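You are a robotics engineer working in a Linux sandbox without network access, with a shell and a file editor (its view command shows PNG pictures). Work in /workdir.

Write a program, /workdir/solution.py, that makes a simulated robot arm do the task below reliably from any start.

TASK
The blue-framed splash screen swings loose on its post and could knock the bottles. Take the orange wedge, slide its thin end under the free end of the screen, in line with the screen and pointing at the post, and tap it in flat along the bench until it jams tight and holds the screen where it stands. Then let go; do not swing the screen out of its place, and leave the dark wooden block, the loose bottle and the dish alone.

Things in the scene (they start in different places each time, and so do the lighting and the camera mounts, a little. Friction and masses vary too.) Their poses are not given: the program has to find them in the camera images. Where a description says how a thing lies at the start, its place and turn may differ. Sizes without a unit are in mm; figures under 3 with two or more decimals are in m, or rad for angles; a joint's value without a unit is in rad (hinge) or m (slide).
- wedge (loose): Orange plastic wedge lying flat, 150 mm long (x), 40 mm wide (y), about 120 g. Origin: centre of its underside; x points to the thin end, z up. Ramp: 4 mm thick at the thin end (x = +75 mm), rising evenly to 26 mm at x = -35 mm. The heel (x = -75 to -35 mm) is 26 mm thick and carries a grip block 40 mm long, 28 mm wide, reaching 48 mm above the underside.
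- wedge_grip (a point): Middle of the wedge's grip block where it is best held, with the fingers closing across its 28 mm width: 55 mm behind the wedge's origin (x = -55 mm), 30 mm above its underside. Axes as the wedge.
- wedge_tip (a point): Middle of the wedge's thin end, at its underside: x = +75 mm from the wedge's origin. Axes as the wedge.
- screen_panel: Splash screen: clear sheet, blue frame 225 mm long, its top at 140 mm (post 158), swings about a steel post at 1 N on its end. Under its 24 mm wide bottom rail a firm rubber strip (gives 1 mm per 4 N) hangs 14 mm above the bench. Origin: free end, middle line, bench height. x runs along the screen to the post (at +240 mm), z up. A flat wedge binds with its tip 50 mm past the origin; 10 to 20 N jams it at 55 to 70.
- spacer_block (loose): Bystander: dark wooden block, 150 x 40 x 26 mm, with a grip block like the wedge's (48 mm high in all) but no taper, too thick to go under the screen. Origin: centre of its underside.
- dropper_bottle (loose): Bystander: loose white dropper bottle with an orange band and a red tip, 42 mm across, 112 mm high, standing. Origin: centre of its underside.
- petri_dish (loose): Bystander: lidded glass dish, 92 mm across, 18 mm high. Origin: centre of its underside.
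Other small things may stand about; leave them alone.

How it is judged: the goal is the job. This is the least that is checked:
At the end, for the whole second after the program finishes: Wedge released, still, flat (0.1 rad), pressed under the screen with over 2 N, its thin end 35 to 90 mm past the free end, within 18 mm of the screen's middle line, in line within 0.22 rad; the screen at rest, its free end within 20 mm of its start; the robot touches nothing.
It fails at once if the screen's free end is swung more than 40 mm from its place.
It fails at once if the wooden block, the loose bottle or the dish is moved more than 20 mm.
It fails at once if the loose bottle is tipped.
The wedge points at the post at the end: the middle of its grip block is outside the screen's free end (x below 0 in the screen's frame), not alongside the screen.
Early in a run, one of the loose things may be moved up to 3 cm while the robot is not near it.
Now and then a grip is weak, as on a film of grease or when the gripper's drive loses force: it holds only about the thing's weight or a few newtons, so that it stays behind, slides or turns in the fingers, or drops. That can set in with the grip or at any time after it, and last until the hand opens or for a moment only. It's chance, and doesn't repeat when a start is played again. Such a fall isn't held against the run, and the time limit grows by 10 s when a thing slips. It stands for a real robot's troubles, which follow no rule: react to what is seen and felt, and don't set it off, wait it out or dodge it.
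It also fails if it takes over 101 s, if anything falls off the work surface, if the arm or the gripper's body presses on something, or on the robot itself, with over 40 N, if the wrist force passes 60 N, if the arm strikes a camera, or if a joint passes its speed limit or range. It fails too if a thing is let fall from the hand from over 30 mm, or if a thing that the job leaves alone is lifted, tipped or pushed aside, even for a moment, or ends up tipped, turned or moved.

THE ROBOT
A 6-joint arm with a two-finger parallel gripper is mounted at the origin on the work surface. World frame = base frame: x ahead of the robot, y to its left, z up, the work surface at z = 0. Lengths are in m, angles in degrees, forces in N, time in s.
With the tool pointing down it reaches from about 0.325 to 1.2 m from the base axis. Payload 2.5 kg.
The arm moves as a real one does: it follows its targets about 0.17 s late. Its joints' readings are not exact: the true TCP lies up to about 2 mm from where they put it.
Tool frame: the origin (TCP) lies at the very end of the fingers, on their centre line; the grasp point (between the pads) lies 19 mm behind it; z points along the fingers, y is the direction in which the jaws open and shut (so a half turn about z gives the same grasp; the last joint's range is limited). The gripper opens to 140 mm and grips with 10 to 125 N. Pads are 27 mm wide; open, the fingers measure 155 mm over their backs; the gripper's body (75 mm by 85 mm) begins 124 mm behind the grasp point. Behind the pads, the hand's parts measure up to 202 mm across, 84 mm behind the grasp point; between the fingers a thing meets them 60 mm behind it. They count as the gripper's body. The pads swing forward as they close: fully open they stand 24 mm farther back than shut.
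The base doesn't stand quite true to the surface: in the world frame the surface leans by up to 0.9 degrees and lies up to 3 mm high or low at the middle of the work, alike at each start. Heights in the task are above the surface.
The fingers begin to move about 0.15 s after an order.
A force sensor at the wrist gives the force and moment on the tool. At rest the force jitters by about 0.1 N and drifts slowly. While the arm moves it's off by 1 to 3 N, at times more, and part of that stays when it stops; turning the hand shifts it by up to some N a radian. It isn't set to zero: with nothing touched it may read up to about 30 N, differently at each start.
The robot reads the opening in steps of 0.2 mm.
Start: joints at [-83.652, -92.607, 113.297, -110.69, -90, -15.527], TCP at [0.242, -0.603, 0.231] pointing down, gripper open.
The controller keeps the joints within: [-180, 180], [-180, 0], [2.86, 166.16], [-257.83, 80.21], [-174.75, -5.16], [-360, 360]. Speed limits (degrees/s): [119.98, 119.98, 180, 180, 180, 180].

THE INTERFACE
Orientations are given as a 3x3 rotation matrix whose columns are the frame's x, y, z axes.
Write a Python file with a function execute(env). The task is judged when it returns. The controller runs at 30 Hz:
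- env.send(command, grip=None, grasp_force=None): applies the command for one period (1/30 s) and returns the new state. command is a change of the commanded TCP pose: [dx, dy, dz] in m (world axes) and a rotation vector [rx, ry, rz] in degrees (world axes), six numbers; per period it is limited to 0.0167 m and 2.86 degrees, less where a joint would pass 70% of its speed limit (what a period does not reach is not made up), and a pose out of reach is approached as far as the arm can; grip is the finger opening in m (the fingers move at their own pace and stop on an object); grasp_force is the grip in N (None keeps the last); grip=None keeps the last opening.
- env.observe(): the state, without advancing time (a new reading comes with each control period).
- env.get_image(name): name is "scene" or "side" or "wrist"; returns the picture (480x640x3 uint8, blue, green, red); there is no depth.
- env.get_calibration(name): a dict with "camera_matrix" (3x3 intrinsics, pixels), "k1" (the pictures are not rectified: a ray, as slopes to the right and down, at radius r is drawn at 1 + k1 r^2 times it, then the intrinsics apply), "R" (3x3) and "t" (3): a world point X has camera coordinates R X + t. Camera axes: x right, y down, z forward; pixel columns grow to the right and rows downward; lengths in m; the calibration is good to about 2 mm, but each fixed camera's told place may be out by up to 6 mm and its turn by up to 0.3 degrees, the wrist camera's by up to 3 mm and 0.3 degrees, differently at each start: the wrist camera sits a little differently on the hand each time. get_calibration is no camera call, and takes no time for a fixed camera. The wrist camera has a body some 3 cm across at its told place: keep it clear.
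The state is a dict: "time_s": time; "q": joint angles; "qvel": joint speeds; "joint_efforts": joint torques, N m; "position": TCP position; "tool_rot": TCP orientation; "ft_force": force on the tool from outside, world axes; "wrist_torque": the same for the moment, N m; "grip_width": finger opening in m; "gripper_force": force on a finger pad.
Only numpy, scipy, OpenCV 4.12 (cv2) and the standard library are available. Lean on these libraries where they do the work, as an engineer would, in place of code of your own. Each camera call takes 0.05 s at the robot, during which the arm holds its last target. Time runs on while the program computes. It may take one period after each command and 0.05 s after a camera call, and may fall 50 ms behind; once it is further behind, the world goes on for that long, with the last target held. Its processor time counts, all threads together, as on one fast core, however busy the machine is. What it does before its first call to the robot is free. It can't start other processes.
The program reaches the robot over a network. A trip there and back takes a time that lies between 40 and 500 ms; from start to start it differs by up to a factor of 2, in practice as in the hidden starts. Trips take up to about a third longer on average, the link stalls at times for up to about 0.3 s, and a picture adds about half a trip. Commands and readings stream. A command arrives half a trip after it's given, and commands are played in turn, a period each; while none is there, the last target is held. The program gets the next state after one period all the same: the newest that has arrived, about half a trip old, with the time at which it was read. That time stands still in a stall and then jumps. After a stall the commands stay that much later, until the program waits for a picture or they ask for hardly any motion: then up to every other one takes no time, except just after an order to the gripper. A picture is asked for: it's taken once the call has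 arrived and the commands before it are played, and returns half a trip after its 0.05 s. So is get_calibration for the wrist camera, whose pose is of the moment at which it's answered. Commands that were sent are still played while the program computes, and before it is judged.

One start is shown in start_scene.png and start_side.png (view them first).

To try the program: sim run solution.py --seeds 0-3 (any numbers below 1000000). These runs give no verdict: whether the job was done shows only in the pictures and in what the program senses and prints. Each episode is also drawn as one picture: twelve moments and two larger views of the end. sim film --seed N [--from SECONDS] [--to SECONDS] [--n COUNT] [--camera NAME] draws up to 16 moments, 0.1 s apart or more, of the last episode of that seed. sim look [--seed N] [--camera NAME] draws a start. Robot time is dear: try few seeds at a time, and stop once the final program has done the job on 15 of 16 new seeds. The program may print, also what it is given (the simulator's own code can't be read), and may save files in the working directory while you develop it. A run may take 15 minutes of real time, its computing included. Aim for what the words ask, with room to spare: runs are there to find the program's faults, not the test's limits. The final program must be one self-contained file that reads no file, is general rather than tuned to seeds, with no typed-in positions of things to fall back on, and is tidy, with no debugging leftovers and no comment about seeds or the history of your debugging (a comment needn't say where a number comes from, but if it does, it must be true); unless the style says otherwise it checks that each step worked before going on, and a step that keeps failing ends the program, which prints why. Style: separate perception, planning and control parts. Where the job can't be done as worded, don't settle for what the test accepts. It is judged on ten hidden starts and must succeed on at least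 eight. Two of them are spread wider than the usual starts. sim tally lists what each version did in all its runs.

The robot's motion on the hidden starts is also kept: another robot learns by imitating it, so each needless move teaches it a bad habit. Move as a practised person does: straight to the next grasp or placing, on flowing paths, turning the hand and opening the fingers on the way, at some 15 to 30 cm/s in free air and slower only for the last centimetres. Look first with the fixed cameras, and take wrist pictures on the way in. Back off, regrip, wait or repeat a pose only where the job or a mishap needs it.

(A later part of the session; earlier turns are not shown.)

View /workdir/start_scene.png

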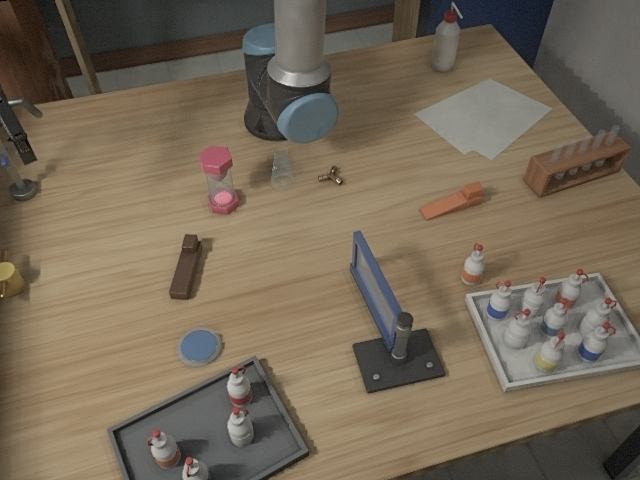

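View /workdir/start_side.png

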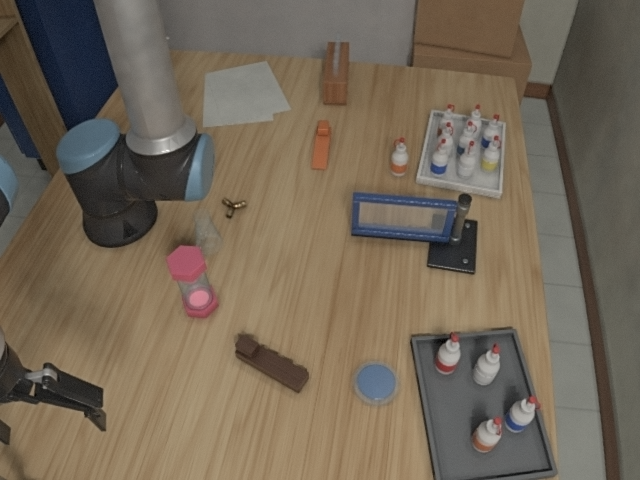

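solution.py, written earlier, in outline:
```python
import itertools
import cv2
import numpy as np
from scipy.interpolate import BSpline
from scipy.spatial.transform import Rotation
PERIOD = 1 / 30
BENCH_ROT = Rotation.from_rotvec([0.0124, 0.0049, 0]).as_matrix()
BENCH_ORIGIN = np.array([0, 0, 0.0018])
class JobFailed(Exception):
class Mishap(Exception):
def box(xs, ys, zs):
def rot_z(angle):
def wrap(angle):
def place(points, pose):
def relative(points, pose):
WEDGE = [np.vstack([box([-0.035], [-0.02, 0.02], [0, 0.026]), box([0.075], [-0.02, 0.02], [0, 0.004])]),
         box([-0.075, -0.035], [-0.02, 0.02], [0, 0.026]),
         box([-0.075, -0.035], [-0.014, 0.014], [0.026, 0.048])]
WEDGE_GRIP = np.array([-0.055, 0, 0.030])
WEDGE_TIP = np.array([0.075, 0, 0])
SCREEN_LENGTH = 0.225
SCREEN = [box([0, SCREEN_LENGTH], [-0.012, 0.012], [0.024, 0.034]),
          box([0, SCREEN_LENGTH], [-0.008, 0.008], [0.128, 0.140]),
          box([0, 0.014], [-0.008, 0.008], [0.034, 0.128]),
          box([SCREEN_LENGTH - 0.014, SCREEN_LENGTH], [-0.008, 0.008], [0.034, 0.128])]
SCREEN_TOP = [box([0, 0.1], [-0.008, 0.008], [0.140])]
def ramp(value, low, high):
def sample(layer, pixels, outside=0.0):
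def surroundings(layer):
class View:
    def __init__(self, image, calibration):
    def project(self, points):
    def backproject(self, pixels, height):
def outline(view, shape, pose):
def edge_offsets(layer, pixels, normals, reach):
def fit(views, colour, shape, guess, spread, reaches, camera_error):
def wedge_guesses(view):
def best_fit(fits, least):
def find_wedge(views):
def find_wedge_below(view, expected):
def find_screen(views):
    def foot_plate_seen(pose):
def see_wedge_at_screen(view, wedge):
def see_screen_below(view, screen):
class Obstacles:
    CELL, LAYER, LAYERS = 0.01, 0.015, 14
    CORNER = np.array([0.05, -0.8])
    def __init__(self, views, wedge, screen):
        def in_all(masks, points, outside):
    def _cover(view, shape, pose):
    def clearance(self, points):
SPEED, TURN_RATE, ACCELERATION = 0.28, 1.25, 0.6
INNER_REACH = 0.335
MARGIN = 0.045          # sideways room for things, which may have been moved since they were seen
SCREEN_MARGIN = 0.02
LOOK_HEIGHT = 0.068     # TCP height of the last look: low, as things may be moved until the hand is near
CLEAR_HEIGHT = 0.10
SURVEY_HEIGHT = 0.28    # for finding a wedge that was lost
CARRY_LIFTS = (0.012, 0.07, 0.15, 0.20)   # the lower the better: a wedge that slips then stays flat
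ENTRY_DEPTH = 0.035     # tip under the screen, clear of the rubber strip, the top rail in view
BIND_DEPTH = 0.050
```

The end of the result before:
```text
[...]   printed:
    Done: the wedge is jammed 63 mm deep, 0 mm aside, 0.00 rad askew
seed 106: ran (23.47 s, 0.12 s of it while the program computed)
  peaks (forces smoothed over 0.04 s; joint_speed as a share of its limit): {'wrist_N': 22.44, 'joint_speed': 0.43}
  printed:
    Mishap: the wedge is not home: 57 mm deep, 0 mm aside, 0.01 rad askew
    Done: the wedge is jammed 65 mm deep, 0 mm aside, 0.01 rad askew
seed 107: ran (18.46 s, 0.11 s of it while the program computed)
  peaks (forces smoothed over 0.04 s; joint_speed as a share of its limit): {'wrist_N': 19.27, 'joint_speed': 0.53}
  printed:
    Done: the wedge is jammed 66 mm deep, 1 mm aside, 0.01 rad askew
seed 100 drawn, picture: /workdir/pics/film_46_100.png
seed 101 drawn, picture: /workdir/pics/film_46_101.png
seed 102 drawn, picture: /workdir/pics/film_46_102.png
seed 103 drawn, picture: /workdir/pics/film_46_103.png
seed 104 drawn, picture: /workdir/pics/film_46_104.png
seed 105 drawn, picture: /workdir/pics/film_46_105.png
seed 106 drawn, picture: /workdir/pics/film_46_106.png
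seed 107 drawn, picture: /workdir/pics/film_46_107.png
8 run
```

```bash
cd /workdir; cat > m.py <<'E'
import cv2,sys,glob,numpy as np
fs=sorted(glob.glob(sys.argv[1]));T=[]
for f in fs:
    im=cv2.imread(f);a=np.vstack([im[:225,:300],im[450:675,900:]]);T.append(np.hstack([a,im[675:,170:430],im[675:,600:]]))
cv2.imwrite('pics/z.png',np.vstack([np.hstack(T[i:i+2]) for i in range(0,len(T),2)]))
E
python3 m.py 'pics/film_46_*.png'
```

View /workdir/pics/z.png

View /workdir/pics/film_46_106.png

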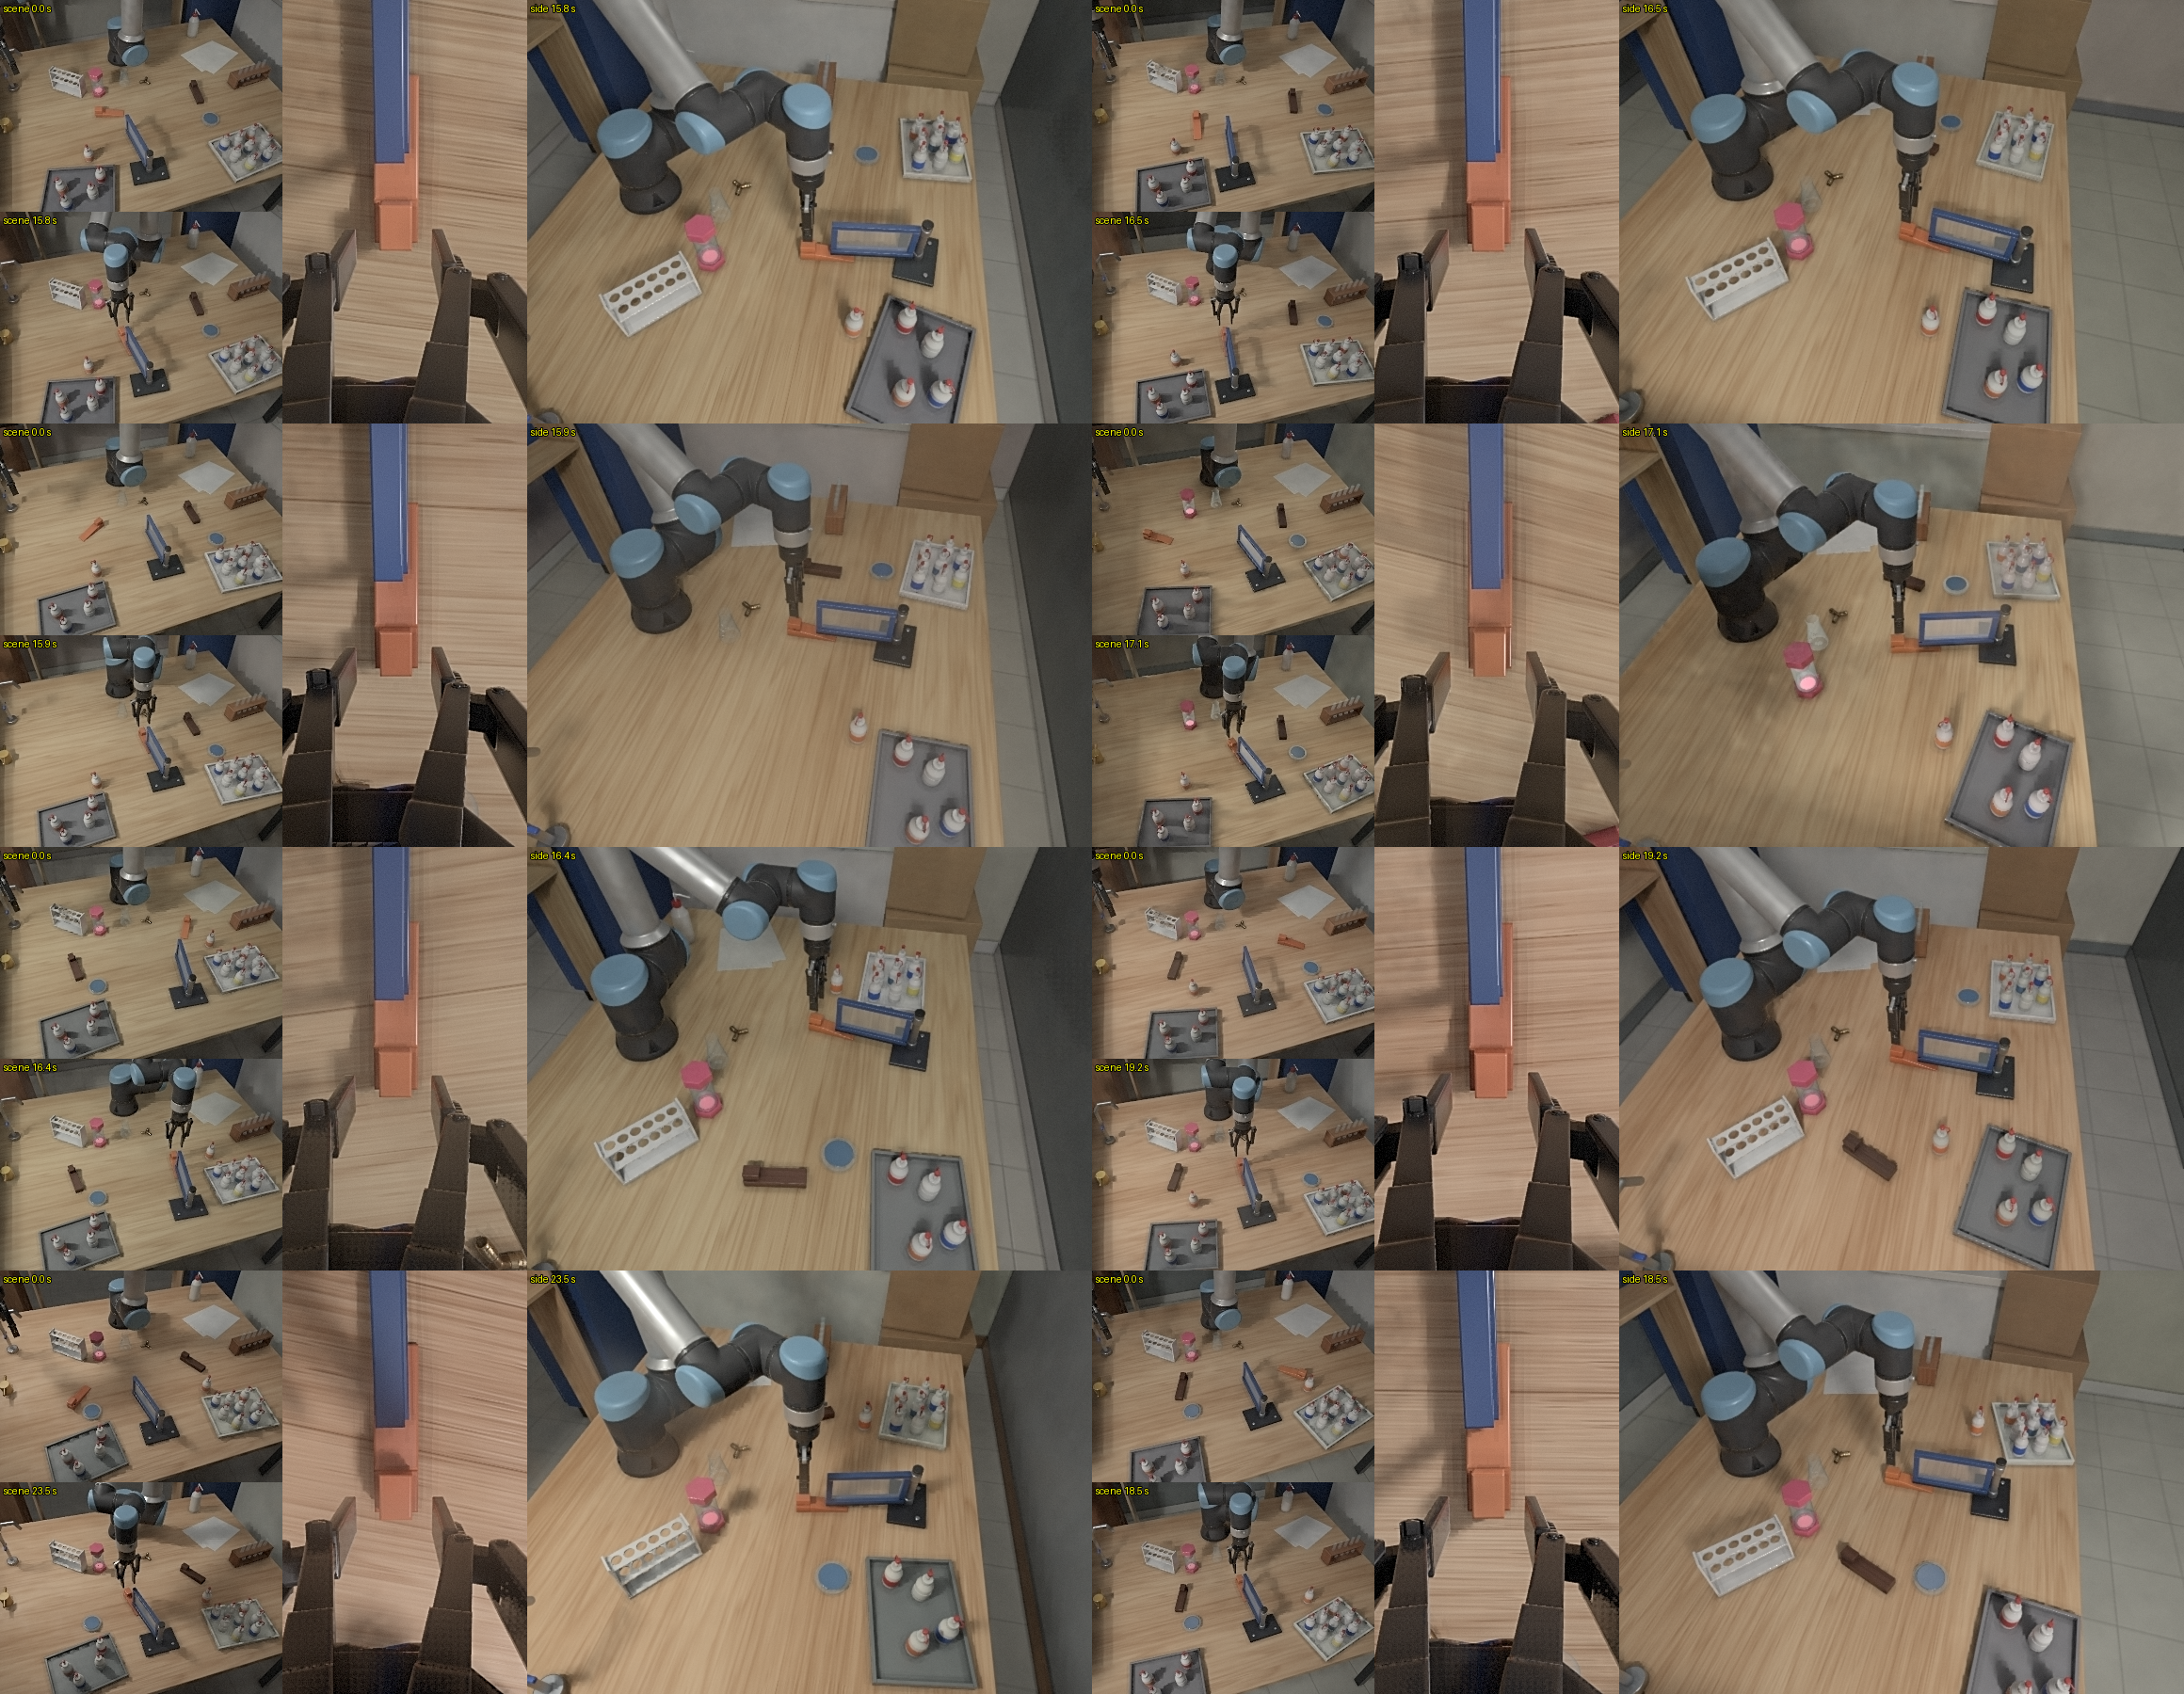

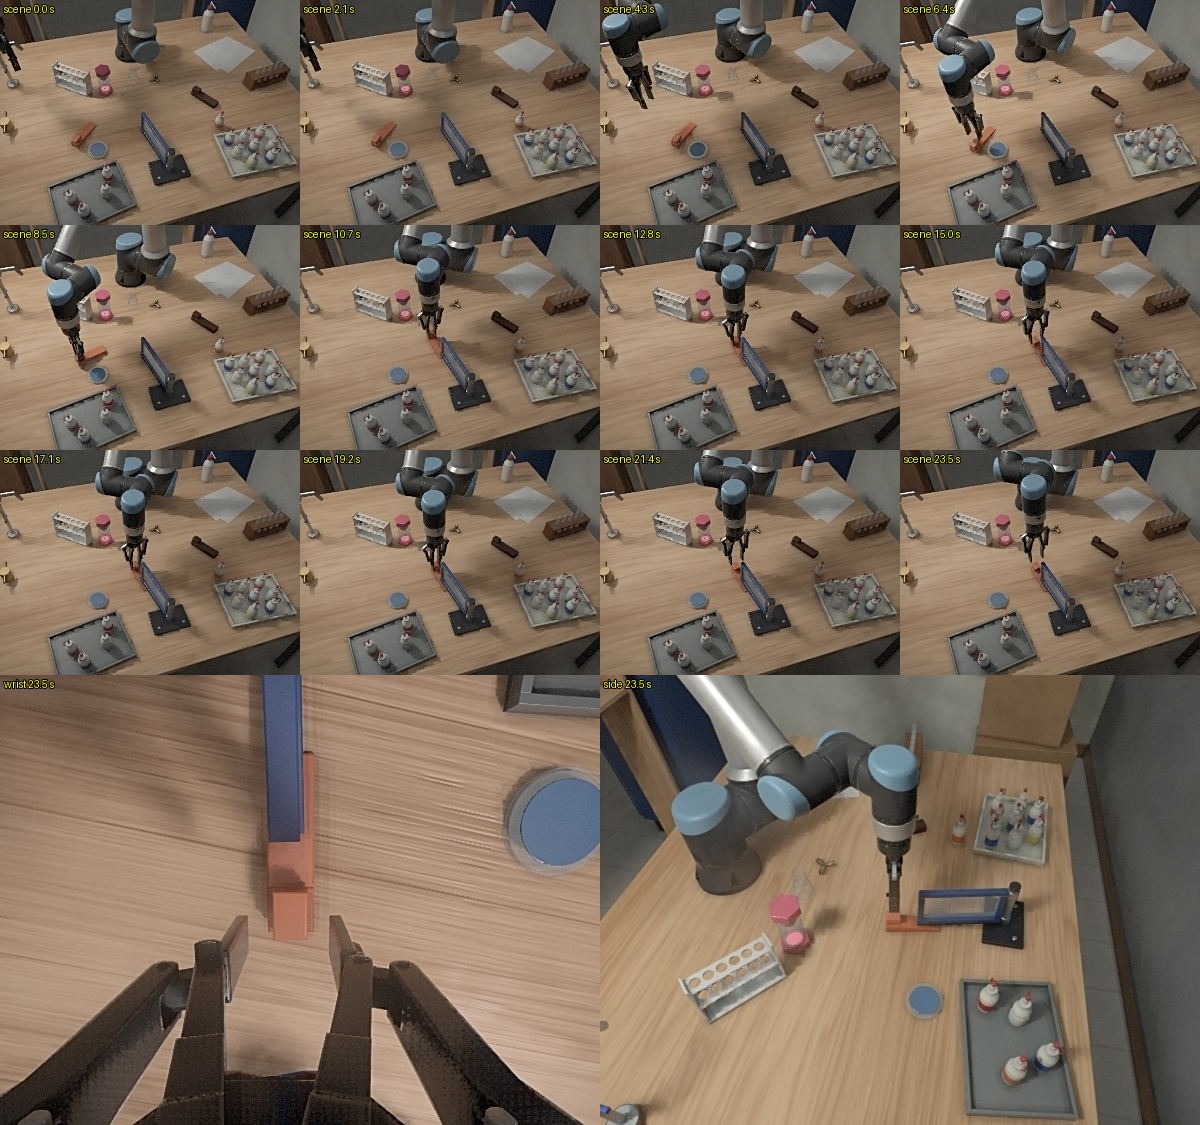

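```bash
cd /workdir; sim run solution.py --seeds 108-115 > o.txt; grep -v drawn o.txt; p=$(grep -o 'film_[0-9]*_' o.txt | head -1); python3 m.py "pics/${p}*.png"
```

View /workdir/pics/z.png

```text
seed 108: ran (19.68 s, 0.07 s of it while the program computed)
  peaks (forces smoothed over 0.04 s; joint_speed as a share of its limit): {'wrist_N': 17.14, 'joint_speed': 0.42}
  printed:
    Done: the wedge is jammed 66 mm deep, 1 mm aside, 0.00 rad askew
seed 109: ran (16.12 s, 0.07 s of it while the program computed)
  peaks (forces smoothed over 0.04 s; joint_speed as a share of its limit): {'wrist_N': 16.94, 'joint_speed': 0.23}
  printed:
    Done: the wedge is jammed 66 mm deep, 0 mm aside, 0.01 rad askew
seed 110: ran (20.17 s, 0.14 s of it while the program computed)
  peaks (forces smoothed over 0.04 s; joint_speed as a share of its limit): {'wrist_N': 13.13, 'joint_speed': 0.39}
  printed:
    Done: the wedge is jammed 63 mm deep, 0 mm aside, 0.00 rad askew
seed 111: ran (14.28 s, 0.13 s of it while the program computed)
  peaks (forces smoothed over 0.04 s; joint_speed as a share of its limit): {'wrist_N': 14.94, 'joint_speed': 0.25}
  printed:
    Done: the wedge is jammed 66 mm deep, 1 mm aside, 0.01 rad askew
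seed 112: ran (18.68 s, 0.17 s of it while the program computed)
  peaks (forces smoothed over 0.04 s; joint_speed as a share of its limit): {'wrist_N': 23.77, 'joint_speed': 0.44}
  printed:
    Done: the wedge is jammed 66 mm deep, 0 mm aside, 0.00 rad askew
seed 113: ran (17.98 s, 0.15 s of it while the program computed)
  peaks (forces smoothed over 0.04 s; joint_speed as a share of its limit): {'wrist_N': 14.16, 'joint_speed': 0.47}
  printed:
    Done: the wedge is jammed 65 mm deep, 1 mm aside, 0.00 rad askew
seed 114: ran (16.24 s, 0.24 s of it while the program computed)
  peaks (forces smoothed over 0.04 s; joint_speed as a share of its limit): {'wrist_N': 15.47, 'joint_speed': 0.27}
  printed:
    Done: the wedge is jammed 66 mm deep, 0 mm aside, 0.01 rad askew
seed 115: ran (26.56 s, 0.12 s of it while the program computed)
  peaks (forces smoothed over 0.04 s; joint_speed as a share of its limit): {'wrist_N': 16.87, 'joint_speed': 0.4}
  printed:
    Mishap: the wedge is not home: 53 mm deep, 2 mm aside, 0.00 rad askew
    Done: the wedge is jammed 65 mm deep, 2 mm aside, 0.00 rad askew
8 run
```

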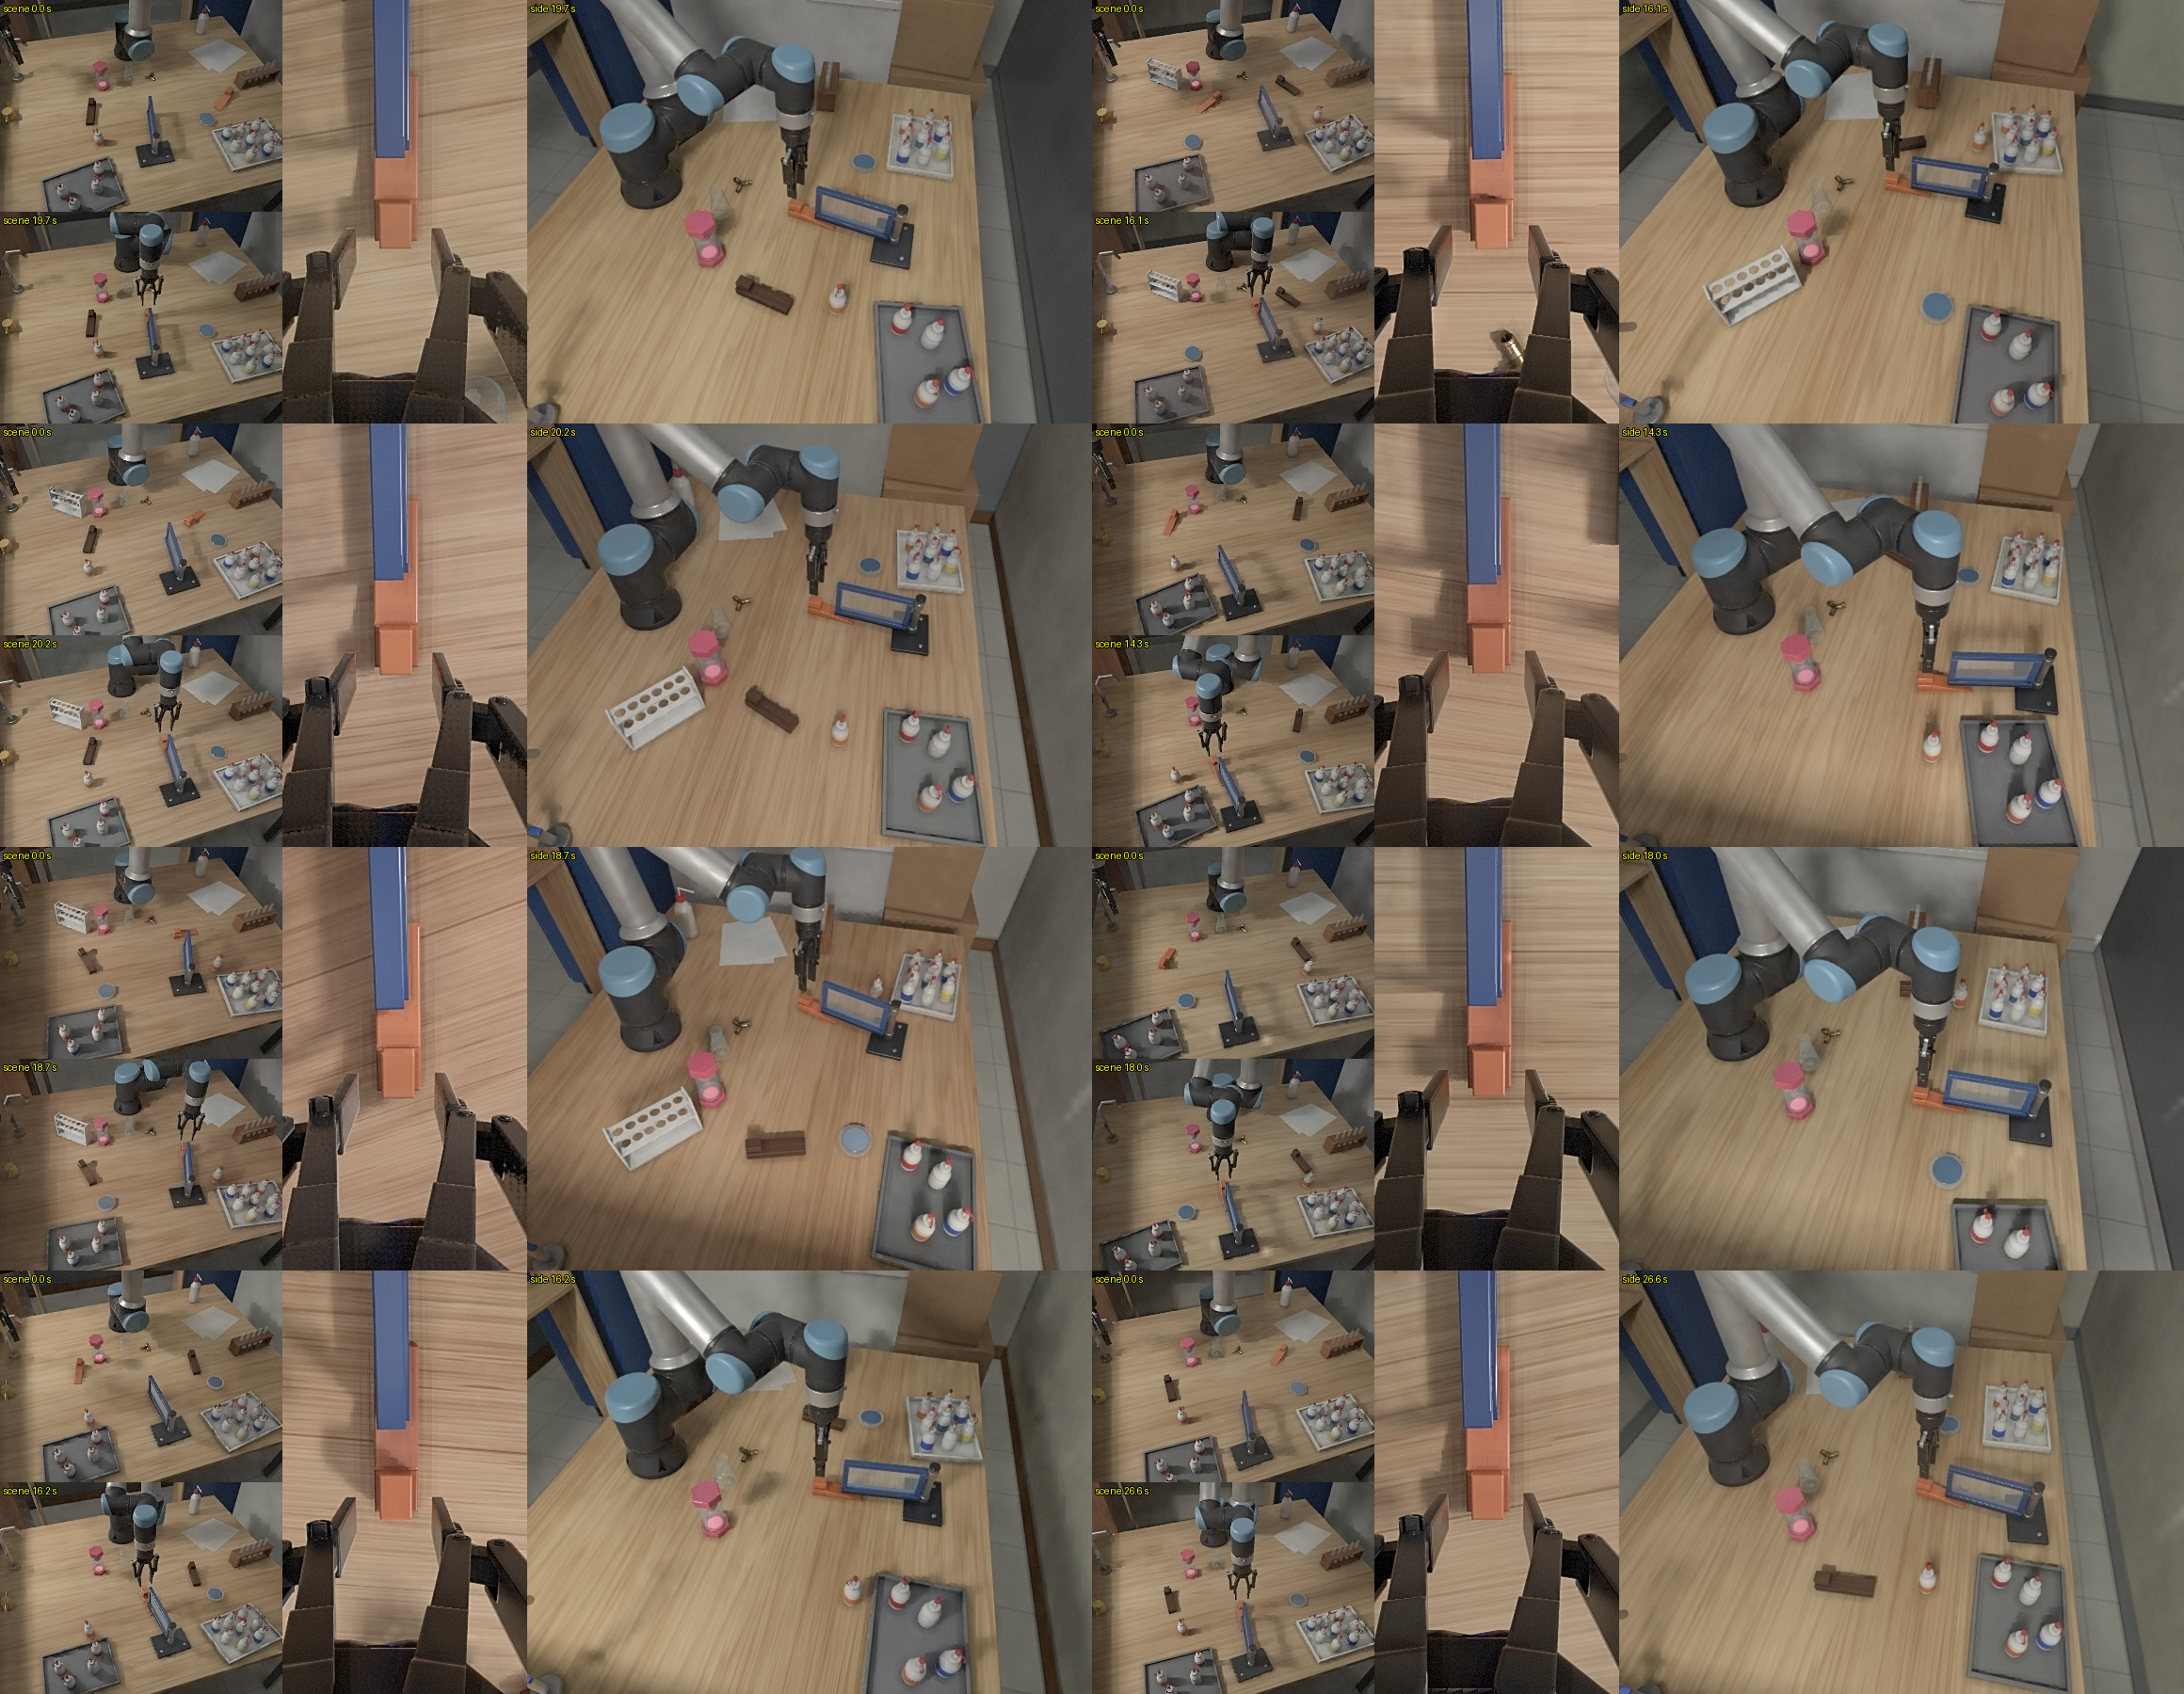

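```bash
cd /workdir; sim tally | tail -40; grep -n -i -e seed -e 'print(' -e 'open(' -e import solution.py; awk 'length>120{print FILENAME": "FNR}' solution.py; rm -f f_*.py e1.py o.txt
```

```text
versions 1-5: 18 runs
version 6, dev.py: 2 runs, on seeds 0-1; peak wrist force 21 N, highest fall 0 mm, largest shift of a thing to be left alone 0 mm
version 7, dev.py: 6 runs, on seeds 2-7; peak wrist force 60 N, highest fall 0 mm, largest shift of a thing to be left alone 0 mm
version 8, probe3.py: 1 runs, on seeds 6; peak wrist force 11 N, highest fall 0 mm, largest shift of a thing to be left alone 0 mm
version 9, f_moment_2.py: 1 runs, on seeds 2; peak wrist force 28 N, highest fall 0 mm, largest shift of a thing to be left alone 0 mm
version 10, f_loose_8.py: 1 runs, on seeds 8; peak wrist force 20 N, highest fall 4 mm, largest shift of a thing to be left alone 0 mm
version 11, f_loose_9.py: 1 runs, on seeds 9; peak wrist force 16 N, highest fall 0 mm, largest shift of a thing to be left alone 0 mm
version 12, f_drop_10.py: 1 runs, on seeds 10; peak wrist force 18 N, highest fall 1 mm, largest shift of a thing to be left alone 0 mm
version 13, dev.py: 4 runs, on seeds 11-14; peak wrist force 25 N, highest fall 0 mm, largest shift of a thing to be left alone 0 mm
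version 14, f_high.py: 1 runs, on seeds 15; peak wrist force 19 N, highest fall 0 mm, largest shift of a thing to be left alone 0 mm
version 15, f_loose_8.py: 1 runs, on seeds 8; peak wrist force 17 N, highest fall 5 mm, largest shift of a thing to be left alone 0 mm
version 16, f_drop_16.py: 1 runs, on seeds 16; peak wrist force 25 N, highest fall 0 mm, largest shift of a thing to be left alone 0 mm
version 17, solution.py as it stands: 16 runs, on seeds 100-115; peak wrist force 25 N, highest fall 0 mm, largest shift of a thing to be left alone 0 mm
8:import itertools
10:import cv2
11:import numpy as np
12:from scipy.interpolate import BSpline
13:from scipy.spatial.transform import Rotation
562:    def open(self):
622:                print(f"Mishap: {mishap}")
623:                self.arm.open()
743:        self.arm.open()
755:        print(f"Done: the wedge is jammed {report}")
762:        print(f"Stopped: {reason}")
```

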